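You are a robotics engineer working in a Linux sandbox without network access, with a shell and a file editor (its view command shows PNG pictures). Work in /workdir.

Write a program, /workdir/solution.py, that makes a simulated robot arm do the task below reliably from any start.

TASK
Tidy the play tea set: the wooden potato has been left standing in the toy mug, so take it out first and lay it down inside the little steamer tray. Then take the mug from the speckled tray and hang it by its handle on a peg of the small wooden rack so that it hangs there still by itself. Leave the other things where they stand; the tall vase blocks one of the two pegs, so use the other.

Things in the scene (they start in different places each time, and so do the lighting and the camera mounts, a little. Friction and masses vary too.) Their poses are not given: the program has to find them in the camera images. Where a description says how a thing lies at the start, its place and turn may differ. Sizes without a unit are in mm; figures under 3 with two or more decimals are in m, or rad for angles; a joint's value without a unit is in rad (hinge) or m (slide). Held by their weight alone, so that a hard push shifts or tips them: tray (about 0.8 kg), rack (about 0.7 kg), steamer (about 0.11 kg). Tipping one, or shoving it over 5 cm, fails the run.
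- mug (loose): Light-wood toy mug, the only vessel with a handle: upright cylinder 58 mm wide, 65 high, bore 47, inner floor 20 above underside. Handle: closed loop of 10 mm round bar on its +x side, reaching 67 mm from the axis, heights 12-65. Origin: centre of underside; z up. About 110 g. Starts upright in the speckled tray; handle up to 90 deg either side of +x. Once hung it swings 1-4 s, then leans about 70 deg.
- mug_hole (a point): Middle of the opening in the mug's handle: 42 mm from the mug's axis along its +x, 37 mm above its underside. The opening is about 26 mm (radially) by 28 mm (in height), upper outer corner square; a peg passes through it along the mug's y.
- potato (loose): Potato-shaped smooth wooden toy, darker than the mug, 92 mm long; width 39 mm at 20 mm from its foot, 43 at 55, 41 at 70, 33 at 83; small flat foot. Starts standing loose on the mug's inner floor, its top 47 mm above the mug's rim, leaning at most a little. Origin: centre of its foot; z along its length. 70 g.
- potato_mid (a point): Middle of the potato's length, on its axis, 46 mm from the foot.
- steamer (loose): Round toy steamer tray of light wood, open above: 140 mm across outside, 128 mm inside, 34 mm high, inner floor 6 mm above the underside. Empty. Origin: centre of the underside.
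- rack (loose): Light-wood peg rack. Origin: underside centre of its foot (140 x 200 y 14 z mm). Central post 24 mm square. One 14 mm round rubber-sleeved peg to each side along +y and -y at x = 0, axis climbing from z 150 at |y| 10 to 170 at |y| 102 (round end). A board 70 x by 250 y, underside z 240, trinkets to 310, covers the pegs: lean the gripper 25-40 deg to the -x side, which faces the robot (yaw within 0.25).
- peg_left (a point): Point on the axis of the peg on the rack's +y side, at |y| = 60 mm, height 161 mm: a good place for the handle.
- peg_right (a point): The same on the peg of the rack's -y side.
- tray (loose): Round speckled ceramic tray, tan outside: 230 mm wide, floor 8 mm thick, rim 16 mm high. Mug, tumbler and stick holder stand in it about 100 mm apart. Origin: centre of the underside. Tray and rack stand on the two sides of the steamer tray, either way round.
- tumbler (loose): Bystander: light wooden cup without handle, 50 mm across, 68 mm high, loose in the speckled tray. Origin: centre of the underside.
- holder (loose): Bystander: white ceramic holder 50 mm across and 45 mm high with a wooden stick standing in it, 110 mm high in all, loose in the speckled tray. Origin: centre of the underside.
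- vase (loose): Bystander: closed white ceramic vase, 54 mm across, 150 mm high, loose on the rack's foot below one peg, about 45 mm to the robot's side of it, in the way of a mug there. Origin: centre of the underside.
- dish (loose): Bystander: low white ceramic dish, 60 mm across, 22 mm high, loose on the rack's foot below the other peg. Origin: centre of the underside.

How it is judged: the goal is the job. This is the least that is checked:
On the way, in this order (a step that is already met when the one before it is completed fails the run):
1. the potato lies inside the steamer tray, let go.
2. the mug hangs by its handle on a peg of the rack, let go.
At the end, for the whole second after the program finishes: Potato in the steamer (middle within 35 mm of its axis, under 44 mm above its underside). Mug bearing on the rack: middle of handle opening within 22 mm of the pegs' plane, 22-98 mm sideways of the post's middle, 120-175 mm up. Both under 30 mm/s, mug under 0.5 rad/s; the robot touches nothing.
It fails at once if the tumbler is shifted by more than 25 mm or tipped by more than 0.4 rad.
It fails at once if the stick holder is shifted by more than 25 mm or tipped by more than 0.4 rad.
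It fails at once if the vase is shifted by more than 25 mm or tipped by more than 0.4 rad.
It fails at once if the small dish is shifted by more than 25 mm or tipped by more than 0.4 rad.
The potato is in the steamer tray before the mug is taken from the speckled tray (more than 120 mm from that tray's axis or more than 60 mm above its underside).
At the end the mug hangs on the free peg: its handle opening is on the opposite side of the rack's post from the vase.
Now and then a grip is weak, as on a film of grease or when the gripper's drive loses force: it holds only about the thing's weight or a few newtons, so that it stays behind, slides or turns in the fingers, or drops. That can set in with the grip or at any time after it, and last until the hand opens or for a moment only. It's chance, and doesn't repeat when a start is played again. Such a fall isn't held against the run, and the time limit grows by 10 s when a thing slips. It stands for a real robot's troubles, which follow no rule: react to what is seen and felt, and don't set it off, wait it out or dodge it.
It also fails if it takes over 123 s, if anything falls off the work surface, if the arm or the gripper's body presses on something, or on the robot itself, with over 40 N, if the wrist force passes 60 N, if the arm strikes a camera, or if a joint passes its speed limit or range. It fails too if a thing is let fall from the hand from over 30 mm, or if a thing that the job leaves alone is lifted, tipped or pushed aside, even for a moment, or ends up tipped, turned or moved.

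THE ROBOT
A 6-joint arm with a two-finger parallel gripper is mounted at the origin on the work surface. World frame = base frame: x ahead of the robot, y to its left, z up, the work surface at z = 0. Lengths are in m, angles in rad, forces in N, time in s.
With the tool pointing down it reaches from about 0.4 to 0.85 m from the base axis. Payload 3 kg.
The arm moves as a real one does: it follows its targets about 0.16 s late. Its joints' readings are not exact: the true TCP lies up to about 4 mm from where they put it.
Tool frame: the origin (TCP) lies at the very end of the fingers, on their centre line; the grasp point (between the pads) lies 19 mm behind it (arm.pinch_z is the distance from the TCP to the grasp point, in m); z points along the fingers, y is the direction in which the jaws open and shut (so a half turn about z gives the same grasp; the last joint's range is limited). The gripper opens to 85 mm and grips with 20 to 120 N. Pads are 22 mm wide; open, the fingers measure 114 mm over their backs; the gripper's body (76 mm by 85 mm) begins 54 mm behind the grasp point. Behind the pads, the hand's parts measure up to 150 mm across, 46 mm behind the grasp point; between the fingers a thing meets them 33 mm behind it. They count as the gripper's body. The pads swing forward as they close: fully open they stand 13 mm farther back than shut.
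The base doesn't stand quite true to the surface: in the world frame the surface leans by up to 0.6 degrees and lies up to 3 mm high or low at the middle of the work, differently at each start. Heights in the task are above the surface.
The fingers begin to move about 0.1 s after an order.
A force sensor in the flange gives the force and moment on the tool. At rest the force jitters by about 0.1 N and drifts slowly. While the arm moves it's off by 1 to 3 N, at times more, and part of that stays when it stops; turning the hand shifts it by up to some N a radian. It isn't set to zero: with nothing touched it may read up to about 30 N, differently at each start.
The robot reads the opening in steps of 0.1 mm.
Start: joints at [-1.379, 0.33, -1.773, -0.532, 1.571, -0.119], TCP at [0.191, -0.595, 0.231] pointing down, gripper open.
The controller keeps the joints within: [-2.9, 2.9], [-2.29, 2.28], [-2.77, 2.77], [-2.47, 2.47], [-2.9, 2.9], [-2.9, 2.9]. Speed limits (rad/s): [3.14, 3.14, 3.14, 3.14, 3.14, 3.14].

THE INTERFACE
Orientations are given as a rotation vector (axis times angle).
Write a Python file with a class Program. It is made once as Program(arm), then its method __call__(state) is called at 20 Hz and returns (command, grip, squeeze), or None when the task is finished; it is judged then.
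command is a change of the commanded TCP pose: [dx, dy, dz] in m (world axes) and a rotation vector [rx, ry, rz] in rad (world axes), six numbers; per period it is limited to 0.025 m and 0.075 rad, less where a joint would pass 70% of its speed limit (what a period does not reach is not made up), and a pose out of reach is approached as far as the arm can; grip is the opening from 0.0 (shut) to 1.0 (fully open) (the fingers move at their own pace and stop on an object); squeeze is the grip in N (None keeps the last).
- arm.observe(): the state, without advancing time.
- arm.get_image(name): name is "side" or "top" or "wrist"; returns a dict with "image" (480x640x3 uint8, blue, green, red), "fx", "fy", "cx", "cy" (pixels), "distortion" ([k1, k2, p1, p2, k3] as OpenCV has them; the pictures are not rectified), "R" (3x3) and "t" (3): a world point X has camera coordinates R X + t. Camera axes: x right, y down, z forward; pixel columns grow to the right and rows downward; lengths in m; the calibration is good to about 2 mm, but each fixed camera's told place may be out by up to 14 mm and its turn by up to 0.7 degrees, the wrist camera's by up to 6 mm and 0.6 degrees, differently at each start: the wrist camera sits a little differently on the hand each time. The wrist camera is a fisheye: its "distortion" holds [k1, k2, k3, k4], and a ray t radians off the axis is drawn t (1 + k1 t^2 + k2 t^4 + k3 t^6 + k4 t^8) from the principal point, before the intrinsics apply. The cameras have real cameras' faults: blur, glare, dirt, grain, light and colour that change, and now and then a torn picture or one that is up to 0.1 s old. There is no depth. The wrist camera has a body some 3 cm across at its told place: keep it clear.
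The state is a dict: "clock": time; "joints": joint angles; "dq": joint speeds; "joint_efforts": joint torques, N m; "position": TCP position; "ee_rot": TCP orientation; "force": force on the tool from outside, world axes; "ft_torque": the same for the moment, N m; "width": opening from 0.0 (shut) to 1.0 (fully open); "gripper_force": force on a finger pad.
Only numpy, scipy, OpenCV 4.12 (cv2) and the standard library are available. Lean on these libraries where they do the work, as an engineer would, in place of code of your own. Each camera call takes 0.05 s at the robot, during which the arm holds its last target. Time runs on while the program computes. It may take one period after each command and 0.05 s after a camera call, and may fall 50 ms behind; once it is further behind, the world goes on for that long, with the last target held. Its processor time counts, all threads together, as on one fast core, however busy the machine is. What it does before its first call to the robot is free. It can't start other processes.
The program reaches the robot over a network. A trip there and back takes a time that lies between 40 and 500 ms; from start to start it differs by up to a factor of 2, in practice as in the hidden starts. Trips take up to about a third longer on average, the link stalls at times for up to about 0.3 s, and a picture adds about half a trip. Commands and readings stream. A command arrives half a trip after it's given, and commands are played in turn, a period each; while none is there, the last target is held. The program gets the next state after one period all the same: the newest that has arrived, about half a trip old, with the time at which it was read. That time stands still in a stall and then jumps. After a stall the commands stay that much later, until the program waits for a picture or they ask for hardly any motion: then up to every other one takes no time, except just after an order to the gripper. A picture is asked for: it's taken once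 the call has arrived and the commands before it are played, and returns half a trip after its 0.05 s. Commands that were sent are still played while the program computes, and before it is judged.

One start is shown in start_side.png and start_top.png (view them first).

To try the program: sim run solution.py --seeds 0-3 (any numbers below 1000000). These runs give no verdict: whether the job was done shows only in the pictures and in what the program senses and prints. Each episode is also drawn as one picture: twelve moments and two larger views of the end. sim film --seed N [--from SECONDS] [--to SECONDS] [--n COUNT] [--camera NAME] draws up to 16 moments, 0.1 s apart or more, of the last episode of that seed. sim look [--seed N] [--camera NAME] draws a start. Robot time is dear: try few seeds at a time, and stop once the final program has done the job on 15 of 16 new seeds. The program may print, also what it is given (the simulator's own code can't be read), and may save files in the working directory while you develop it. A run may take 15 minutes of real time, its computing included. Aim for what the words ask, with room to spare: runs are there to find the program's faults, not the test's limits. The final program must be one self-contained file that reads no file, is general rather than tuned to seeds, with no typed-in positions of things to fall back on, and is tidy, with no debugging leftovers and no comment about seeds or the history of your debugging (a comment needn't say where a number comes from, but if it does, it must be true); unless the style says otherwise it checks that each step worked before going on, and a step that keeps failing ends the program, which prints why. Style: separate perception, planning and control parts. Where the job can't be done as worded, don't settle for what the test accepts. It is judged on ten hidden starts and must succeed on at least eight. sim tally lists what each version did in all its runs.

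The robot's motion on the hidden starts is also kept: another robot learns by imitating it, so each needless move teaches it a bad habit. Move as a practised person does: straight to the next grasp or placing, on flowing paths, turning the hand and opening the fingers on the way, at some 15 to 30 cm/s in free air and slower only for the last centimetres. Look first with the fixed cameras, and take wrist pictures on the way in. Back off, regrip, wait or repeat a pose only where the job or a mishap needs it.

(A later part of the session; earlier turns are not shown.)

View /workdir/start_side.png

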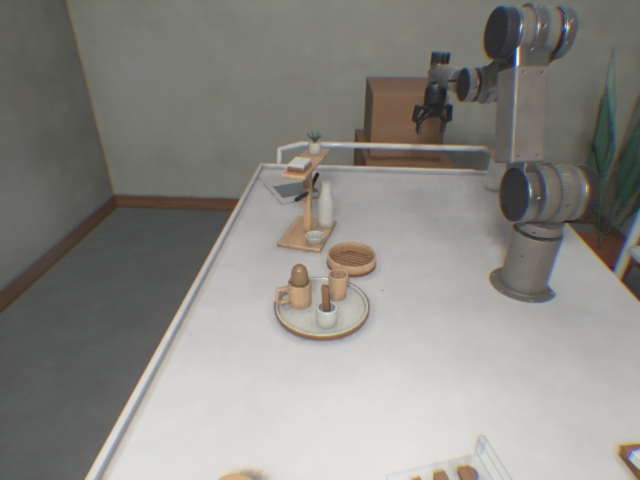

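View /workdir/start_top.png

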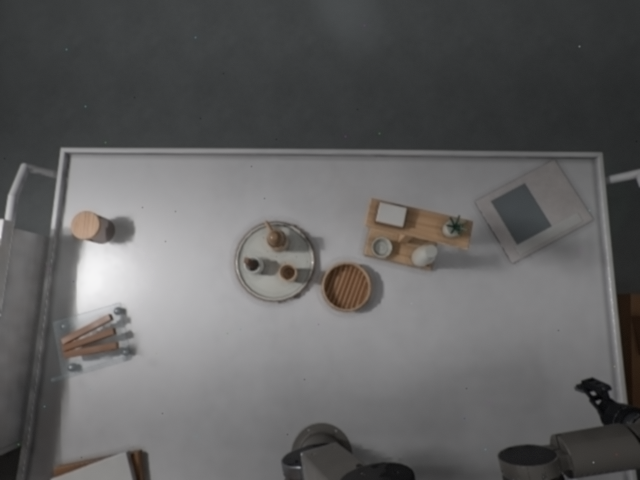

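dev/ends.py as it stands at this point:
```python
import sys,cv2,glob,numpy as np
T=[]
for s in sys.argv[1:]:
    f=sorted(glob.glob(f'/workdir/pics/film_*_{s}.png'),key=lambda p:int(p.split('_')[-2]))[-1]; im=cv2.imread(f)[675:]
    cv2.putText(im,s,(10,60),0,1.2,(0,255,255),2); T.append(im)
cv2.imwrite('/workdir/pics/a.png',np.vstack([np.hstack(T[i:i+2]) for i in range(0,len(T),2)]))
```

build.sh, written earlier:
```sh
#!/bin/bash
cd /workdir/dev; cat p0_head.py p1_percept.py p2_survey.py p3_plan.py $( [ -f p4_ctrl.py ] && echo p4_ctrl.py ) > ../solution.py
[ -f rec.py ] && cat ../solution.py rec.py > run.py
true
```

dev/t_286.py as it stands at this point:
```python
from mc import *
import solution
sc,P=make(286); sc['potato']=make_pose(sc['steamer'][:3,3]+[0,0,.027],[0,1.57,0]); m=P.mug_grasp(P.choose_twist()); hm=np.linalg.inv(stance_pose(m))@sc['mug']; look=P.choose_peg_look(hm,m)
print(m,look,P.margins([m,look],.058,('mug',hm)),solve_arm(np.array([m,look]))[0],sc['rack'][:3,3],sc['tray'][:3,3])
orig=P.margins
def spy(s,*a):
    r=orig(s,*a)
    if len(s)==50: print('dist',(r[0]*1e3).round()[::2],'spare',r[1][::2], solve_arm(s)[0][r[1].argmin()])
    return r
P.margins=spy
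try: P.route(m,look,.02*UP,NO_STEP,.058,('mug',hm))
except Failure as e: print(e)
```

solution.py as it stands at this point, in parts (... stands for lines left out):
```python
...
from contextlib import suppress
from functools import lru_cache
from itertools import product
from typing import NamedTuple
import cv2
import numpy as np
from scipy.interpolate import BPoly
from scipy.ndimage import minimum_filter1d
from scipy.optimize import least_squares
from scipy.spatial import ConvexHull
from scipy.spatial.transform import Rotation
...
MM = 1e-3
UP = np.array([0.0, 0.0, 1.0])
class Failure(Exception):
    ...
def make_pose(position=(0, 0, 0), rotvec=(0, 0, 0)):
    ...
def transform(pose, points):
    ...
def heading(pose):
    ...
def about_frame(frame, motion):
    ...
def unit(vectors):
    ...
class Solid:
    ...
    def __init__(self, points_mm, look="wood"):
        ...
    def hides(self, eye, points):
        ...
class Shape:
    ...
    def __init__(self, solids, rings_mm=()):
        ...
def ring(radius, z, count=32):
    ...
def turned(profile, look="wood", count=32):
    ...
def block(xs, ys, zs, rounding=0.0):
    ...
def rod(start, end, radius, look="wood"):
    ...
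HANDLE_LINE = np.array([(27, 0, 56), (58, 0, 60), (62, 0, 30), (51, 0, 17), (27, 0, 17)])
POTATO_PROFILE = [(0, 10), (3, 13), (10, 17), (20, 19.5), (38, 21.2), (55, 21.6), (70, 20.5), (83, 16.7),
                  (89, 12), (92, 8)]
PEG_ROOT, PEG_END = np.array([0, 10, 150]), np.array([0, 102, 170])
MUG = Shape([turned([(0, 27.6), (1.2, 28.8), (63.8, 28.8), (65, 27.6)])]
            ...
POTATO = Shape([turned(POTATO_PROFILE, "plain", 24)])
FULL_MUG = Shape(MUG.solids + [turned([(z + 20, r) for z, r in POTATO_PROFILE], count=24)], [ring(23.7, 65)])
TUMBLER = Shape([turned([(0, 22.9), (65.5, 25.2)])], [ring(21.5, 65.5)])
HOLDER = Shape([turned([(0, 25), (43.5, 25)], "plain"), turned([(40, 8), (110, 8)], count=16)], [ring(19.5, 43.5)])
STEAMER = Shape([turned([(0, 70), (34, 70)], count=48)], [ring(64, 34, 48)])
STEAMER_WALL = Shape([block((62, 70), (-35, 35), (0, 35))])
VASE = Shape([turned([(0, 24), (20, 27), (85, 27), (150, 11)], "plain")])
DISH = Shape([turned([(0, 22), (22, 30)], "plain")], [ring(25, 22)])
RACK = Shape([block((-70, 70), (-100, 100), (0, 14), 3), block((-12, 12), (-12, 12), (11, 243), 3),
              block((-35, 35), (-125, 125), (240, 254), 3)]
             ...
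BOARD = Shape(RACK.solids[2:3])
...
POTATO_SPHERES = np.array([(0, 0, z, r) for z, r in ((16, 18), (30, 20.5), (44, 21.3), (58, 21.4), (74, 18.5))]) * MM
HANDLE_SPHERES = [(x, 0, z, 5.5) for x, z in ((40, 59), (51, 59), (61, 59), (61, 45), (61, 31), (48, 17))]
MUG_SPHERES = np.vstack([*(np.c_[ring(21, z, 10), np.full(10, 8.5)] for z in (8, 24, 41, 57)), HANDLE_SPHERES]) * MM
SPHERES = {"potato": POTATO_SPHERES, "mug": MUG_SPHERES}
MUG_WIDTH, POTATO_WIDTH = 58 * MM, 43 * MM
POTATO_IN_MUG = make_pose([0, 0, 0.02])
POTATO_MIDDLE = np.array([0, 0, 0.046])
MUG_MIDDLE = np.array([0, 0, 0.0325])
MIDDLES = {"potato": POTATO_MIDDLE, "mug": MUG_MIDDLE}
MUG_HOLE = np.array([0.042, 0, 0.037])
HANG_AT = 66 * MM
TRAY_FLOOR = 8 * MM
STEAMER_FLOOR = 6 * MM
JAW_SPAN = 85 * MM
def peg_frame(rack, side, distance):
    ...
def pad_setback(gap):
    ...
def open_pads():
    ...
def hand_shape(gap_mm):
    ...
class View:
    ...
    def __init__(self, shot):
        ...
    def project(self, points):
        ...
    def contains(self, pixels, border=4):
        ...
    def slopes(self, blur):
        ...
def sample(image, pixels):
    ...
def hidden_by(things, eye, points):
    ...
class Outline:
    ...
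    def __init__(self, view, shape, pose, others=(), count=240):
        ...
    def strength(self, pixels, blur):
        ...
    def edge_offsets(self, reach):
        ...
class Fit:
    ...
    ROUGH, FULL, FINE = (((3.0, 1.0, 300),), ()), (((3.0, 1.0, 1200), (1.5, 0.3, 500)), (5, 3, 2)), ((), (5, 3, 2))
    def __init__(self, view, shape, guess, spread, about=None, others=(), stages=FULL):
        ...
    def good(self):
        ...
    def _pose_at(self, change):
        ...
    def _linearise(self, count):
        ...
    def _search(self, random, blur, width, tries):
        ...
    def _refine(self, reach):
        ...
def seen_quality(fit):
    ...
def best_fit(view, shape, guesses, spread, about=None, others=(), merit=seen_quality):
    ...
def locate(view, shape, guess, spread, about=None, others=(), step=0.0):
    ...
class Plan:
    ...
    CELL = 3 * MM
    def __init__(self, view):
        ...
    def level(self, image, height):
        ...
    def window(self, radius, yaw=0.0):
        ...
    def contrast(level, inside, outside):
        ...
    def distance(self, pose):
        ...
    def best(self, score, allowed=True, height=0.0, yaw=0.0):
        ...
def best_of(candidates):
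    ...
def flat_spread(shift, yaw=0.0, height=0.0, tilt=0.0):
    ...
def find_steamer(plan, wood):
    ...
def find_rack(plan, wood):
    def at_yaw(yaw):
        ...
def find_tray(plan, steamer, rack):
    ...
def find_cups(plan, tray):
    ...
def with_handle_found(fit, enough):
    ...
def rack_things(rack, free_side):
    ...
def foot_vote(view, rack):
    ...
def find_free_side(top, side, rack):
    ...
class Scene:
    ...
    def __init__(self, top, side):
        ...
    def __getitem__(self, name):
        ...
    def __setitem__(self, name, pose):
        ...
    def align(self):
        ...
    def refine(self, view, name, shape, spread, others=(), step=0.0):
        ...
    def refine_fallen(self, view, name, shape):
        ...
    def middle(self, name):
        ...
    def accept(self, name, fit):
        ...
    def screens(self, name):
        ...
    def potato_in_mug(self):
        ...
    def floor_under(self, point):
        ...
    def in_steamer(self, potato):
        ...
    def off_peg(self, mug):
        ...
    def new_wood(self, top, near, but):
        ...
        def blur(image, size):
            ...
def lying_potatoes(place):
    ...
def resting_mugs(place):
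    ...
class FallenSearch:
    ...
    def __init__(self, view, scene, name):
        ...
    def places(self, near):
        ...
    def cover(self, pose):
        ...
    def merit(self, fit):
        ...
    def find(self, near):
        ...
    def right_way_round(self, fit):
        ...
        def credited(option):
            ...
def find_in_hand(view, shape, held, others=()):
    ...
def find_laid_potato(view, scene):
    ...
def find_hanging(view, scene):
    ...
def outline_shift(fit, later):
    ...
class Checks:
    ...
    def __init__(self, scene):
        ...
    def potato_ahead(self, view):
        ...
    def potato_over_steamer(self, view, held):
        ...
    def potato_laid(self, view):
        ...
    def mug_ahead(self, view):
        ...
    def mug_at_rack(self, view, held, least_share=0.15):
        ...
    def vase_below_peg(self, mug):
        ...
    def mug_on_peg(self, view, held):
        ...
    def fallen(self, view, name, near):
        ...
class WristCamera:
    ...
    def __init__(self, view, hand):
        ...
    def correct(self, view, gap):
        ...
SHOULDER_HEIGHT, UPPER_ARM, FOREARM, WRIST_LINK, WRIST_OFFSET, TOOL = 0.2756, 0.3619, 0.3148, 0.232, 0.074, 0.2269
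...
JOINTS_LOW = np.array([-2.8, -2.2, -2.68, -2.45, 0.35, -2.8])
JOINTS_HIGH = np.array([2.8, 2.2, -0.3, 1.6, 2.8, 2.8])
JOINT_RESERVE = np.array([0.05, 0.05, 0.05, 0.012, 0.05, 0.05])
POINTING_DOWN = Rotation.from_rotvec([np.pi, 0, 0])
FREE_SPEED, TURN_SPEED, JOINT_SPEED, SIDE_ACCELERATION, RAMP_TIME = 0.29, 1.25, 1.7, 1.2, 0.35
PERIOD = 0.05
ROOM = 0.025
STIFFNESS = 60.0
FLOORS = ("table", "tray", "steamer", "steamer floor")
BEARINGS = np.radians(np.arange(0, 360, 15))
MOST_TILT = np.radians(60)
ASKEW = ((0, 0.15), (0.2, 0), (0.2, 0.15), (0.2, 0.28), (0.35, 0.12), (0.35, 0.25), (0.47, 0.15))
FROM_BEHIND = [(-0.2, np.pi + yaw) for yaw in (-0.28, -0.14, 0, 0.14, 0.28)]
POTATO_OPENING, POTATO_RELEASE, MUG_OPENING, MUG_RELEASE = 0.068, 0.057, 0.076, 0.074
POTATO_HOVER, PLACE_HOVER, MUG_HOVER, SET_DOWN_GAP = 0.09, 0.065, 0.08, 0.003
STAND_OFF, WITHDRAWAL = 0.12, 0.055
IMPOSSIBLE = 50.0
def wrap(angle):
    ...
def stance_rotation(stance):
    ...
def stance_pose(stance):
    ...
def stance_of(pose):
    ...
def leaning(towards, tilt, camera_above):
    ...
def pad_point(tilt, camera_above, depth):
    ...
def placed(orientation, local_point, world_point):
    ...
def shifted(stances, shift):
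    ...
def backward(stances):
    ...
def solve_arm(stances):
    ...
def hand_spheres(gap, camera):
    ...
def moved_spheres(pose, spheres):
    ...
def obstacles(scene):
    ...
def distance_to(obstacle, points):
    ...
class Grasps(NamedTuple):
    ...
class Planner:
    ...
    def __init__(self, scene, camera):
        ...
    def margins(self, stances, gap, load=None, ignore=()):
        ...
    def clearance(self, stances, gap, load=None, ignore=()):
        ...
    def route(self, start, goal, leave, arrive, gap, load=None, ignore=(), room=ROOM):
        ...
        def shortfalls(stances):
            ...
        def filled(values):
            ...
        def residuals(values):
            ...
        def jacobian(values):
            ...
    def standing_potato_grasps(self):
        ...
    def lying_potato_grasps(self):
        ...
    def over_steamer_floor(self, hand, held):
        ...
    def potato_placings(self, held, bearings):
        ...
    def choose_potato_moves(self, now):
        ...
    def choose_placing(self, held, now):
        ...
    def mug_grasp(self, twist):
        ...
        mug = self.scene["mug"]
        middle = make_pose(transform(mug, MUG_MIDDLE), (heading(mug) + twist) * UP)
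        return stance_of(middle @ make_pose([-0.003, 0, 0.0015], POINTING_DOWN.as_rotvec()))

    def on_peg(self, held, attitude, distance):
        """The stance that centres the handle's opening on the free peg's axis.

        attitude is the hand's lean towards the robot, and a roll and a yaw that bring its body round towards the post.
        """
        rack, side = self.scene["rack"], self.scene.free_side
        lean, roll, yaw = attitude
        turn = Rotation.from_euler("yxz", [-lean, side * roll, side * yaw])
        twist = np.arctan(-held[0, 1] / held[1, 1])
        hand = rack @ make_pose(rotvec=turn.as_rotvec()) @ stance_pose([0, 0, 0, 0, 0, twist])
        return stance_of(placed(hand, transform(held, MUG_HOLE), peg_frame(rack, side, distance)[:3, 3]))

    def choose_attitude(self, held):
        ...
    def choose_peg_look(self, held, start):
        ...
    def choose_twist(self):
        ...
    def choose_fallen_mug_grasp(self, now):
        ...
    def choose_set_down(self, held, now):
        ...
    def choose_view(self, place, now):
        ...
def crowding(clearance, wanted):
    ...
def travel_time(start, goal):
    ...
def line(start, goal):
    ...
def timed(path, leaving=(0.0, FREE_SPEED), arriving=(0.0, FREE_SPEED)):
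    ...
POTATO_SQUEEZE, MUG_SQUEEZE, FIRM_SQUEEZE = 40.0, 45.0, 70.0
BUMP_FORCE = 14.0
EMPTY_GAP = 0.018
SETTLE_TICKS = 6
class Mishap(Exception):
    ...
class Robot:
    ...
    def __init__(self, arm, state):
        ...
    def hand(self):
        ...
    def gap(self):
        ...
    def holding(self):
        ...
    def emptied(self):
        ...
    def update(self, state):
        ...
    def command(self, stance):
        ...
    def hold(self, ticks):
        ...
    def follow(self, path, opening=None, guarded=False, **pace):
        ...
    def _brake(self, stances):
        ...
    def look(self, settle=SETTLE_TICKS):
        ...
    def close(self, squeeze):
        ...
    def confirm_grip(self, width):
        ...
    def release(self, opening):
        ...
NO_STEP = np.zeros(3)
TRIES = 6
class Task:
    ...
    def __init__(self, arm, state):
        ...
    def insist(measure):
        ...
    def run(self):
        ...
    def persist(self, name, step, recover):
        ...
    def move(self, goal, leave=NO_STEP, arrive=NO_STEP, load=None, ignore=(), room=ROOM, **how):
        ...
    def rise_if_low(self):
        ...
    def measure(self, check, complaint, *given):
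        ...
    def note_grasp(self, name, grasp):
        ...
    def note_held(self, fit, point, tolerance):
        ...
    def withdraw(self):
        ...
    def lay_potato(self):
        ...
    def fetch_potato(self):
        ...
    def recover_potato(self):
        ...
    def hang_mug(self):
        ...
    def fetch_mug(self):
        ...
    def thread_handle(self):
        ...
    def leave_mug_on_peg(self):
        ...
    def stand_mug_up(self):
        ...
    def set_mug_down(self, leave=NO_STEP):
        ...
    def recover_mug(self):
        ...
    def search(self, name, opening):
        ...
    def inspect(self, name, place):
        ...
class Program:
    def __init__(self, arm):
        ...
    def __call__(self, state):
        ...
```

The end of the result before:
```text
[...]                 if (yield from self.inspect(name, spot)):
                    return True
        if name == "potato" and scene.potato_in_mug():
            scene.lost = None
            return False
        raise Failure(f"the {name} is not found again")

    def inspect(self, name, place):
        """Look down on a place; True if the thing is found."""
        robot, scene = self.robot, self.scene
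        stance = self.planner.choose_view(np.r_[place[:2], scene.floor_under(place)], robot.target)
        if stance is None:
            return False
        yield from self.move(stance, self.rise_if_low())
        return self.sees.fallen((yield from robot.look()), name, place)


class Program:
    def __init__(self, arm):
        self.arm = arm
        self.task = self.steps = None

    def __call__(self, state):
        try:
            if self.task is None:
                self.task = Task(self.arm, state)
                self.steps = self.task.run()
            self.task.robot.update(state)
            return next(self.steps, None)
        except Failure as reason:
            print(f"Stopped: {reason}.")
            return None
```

```bash
cd /workdir/dev && python3 - <<'E'
s=open('p3_plan.py').read()
a="attitude is the hand's lean towards the robot, and a roll and a yaw that bring its body round towards the post."
assert a in s
s=s.replace(a,"attitude is the hand's lean towards the robot, then a roll and a yaw that swing its body round from there.")
open('p3_plan.py','w').write(s)
E
./build.sh; cd ..; awk 'length>120' solution.py; python3 -c "import solution"; md5sum solution.py; export OMP_NUM_THREADS=1 OPENBLAS_NUM_THREADS=1; sim run solution.py --seeds 400-403 2>&1 | tail -40; sim tally | tail -3; python3 dev/ends.py 400 401 402 403
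```

```text
1a61cd4d4b0857ffa1bc9666004a16f6  solution.py
seed 400: ran (29.79 s, 2.2 s of it while the program computed)
  peaks (forces smoothed over 0.04 s; joint_speed as a share of its limit): {'wrist_N': 9.91, 'joint_speed': 0.44}
  printed:
    Done: the potato lies in the steamer and the mug hangs on the free peg.
seed 401: ran (33.21 s, 2.38 s of it while the program computed)
  peaks (forces smoothed over 0.04 s; joint_speed as a share of its limit): {'wrist_N': 6.77, 'joint_speed': 0.54}
  printed:
    Done: the potato lies in the steamer and the mug hangs on the free peg.
seed 402: ran (33.8 s, 3.38 s of it while the program computed)
  peaks (forces smoothed over 0.04 s; joint_speed as a share of its limit): {'wrist_N': 9.52, 'joint_speed': 0.43}
  printed:
    Done: the potato lies in the steamer and the mug hangs on the free peg.
seed 403: ran (30.36 s, 2.87 s of it while the program computed)
  peaks (forces smoothed over 0.04 s; joint_speed as a share of its limit): {'wrist_N': 9.46, 'joint_speed': 0.54}
  printed:
    Done: the potato lies in the steamer and the mug hangs on the free peg.
seed 400 drawn, picture: /workdir/pics/film_80_400.png
seed 401 drawn, picture: /workdir/pics/film_80_401.png
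seed 402 drawn, picture: /workdir/pics/film_80_402.png
seed 403 drawn, picture: /workdir/pics/film_80_403.png
4 run
version 24, dev/peek.py: 5 runs, on seeds 202,209,212-213,233; peak wrist force 0 N, highest fall 0 mm, largest shift of a thing to be left alone 0 mm
version 25, dev/run.py: 3 runs, on seeds 202,209,233; peak wrist force 10 N, highest fall 5 mm, largest shift of a thing to be left alone 0 mm
version 26, solution.py as it stands: 4 runs, on seeds 400-403; peak wrist force 10 N, highest fall 3 mm, largest shift of a thing to be left alone 0 mm
```

View /workdir/pics/a.png

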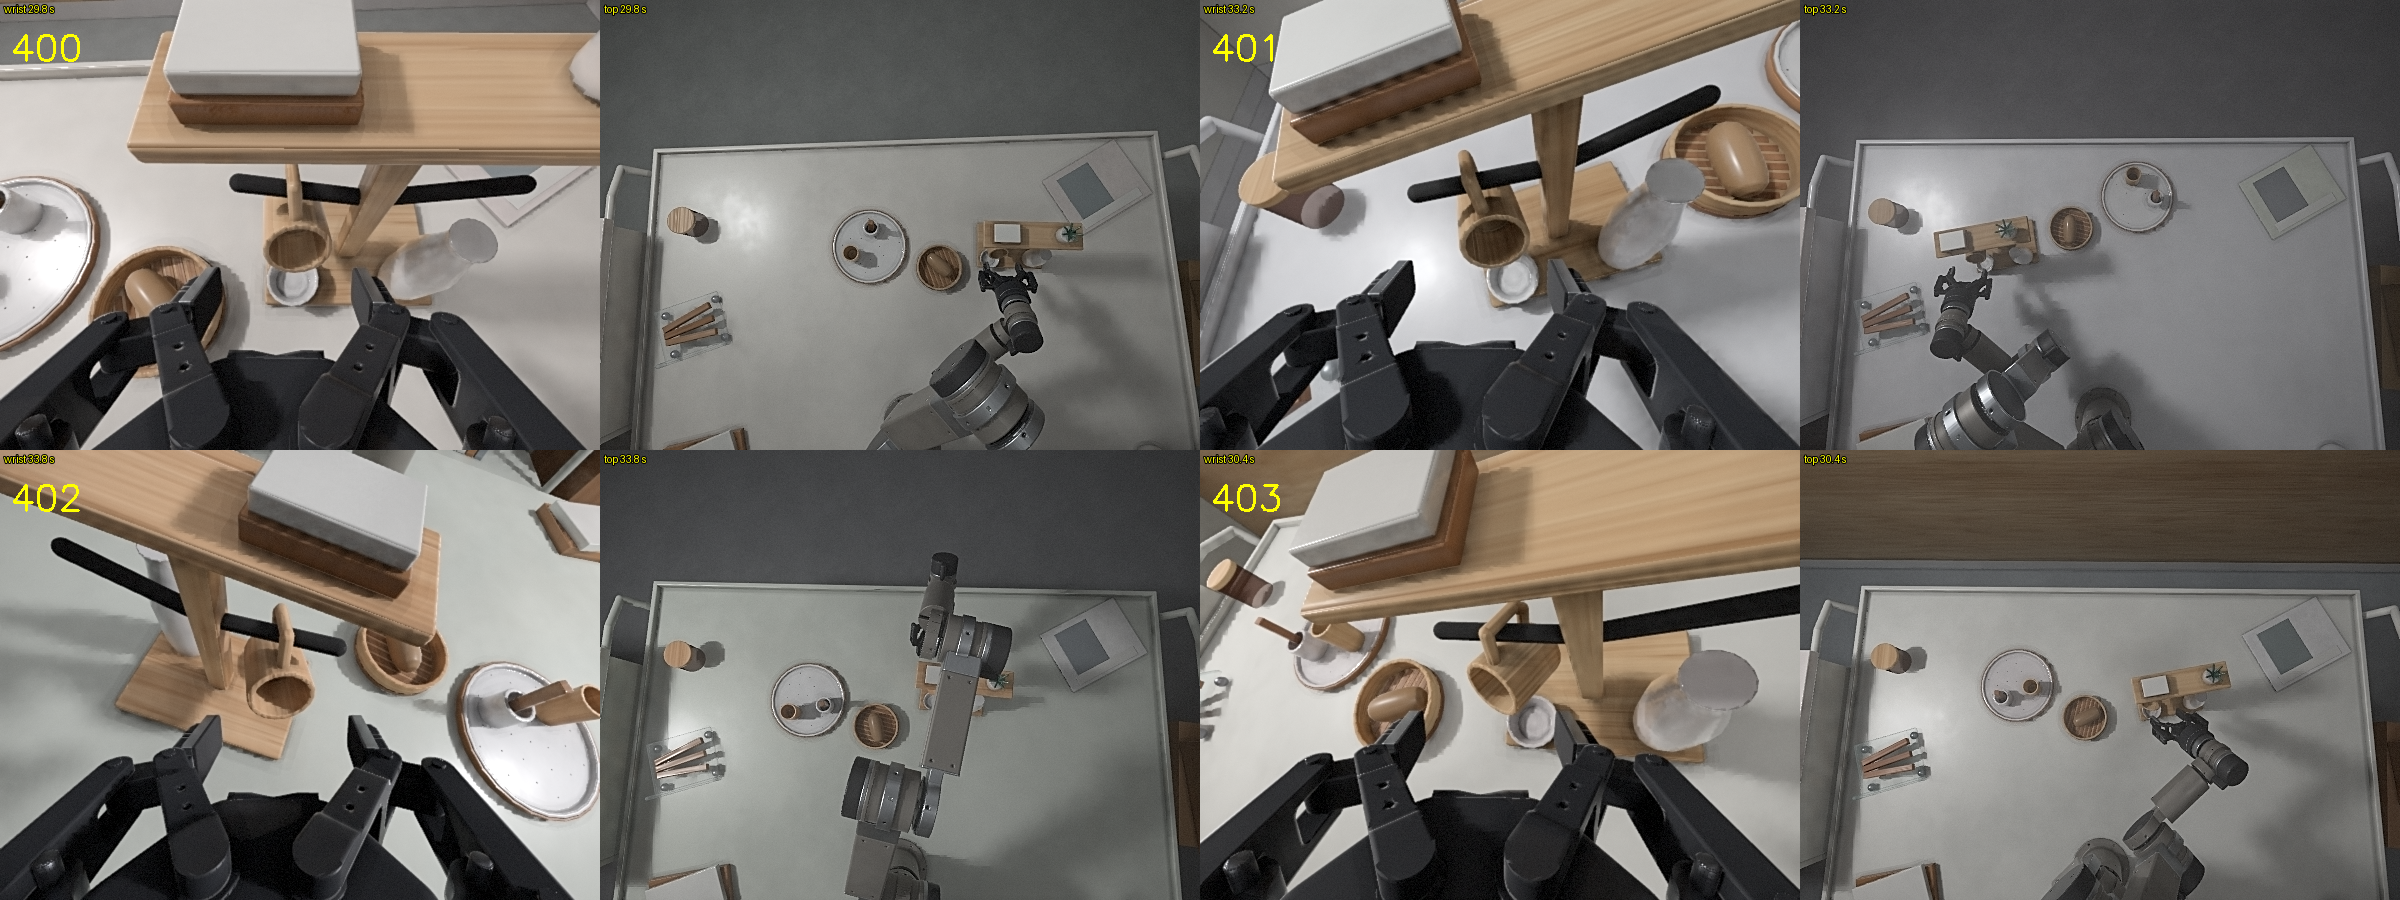

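```bash
cd /workdir; export OMP_NUM_THREADS=1 OPENBLAS_NUM_THREADS=1; sim run solution.py --seeds 404-407 2>&1 | tail -40; sim tally | tail -1; python3 dev/ends.py 404 405 406 407
```

```text
seed 404: ran (30.65 s, 1.88 s of it while the program computed)
  peaks (forces smoothed over 0.04 s; joint_speed as a share of its limit): {'wrist_N': 6.77, 'joint_speed': 0.54}
  printed:
    Done: the potato lies in the steamer and the mug hangs on the free peg.
seed 405: ran (33.95 s, 2.91 s of it while the program computed)
  peaks (forces smoothed over 0.04 s; joint_speed as a share of its limit): {'wrist_N': 9.01, 'joint_speed': 0.56}
  printed:
    Done: the potato lies in the steamer and the mug hangs on the free peg.
seed 406: ran (29.62 s, 2.02 s of it while the program computed)
  peaks (forces smoothed over 0.04 s; joint_speed as a share of its limit): {'wrist_N': 10.07, 'joint_speed': 0.54}
  printed:
    Done: the potato lies in the steamer and the mug hangs on the free peg.
seed 407: ran (30.96 s, 2.46 s of it while the program computed)
  peaks (forces smoothed over 0.04 s; joint_speed as a share of its limit): {'wrist_N': 9.36, 'joint_speed': 0.54}
  printed:
    Trouble with the mug: it has slid in the fingers.
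    Done: the potato lies in the steamer and the mug hangs on the free peg.
seed 404 drawn, picture: /workdir/pics/film_84_404.png
seed 405 drawn, picture: /workdir/pics/film_84_405.png
seed 406 drawn, picture: /workdir/pics/film_84_406.png
seed 407 drawn, picture: /workdir/pics/film_84_407.png
4 run
version 26, solution.py as it stands: 8 runs, on seeds 400-407; peak wrist force 10 N, highest fall 4 mm, largest shift of a thing to be left alone 0 mm
```

View /workdir/pics/a.png

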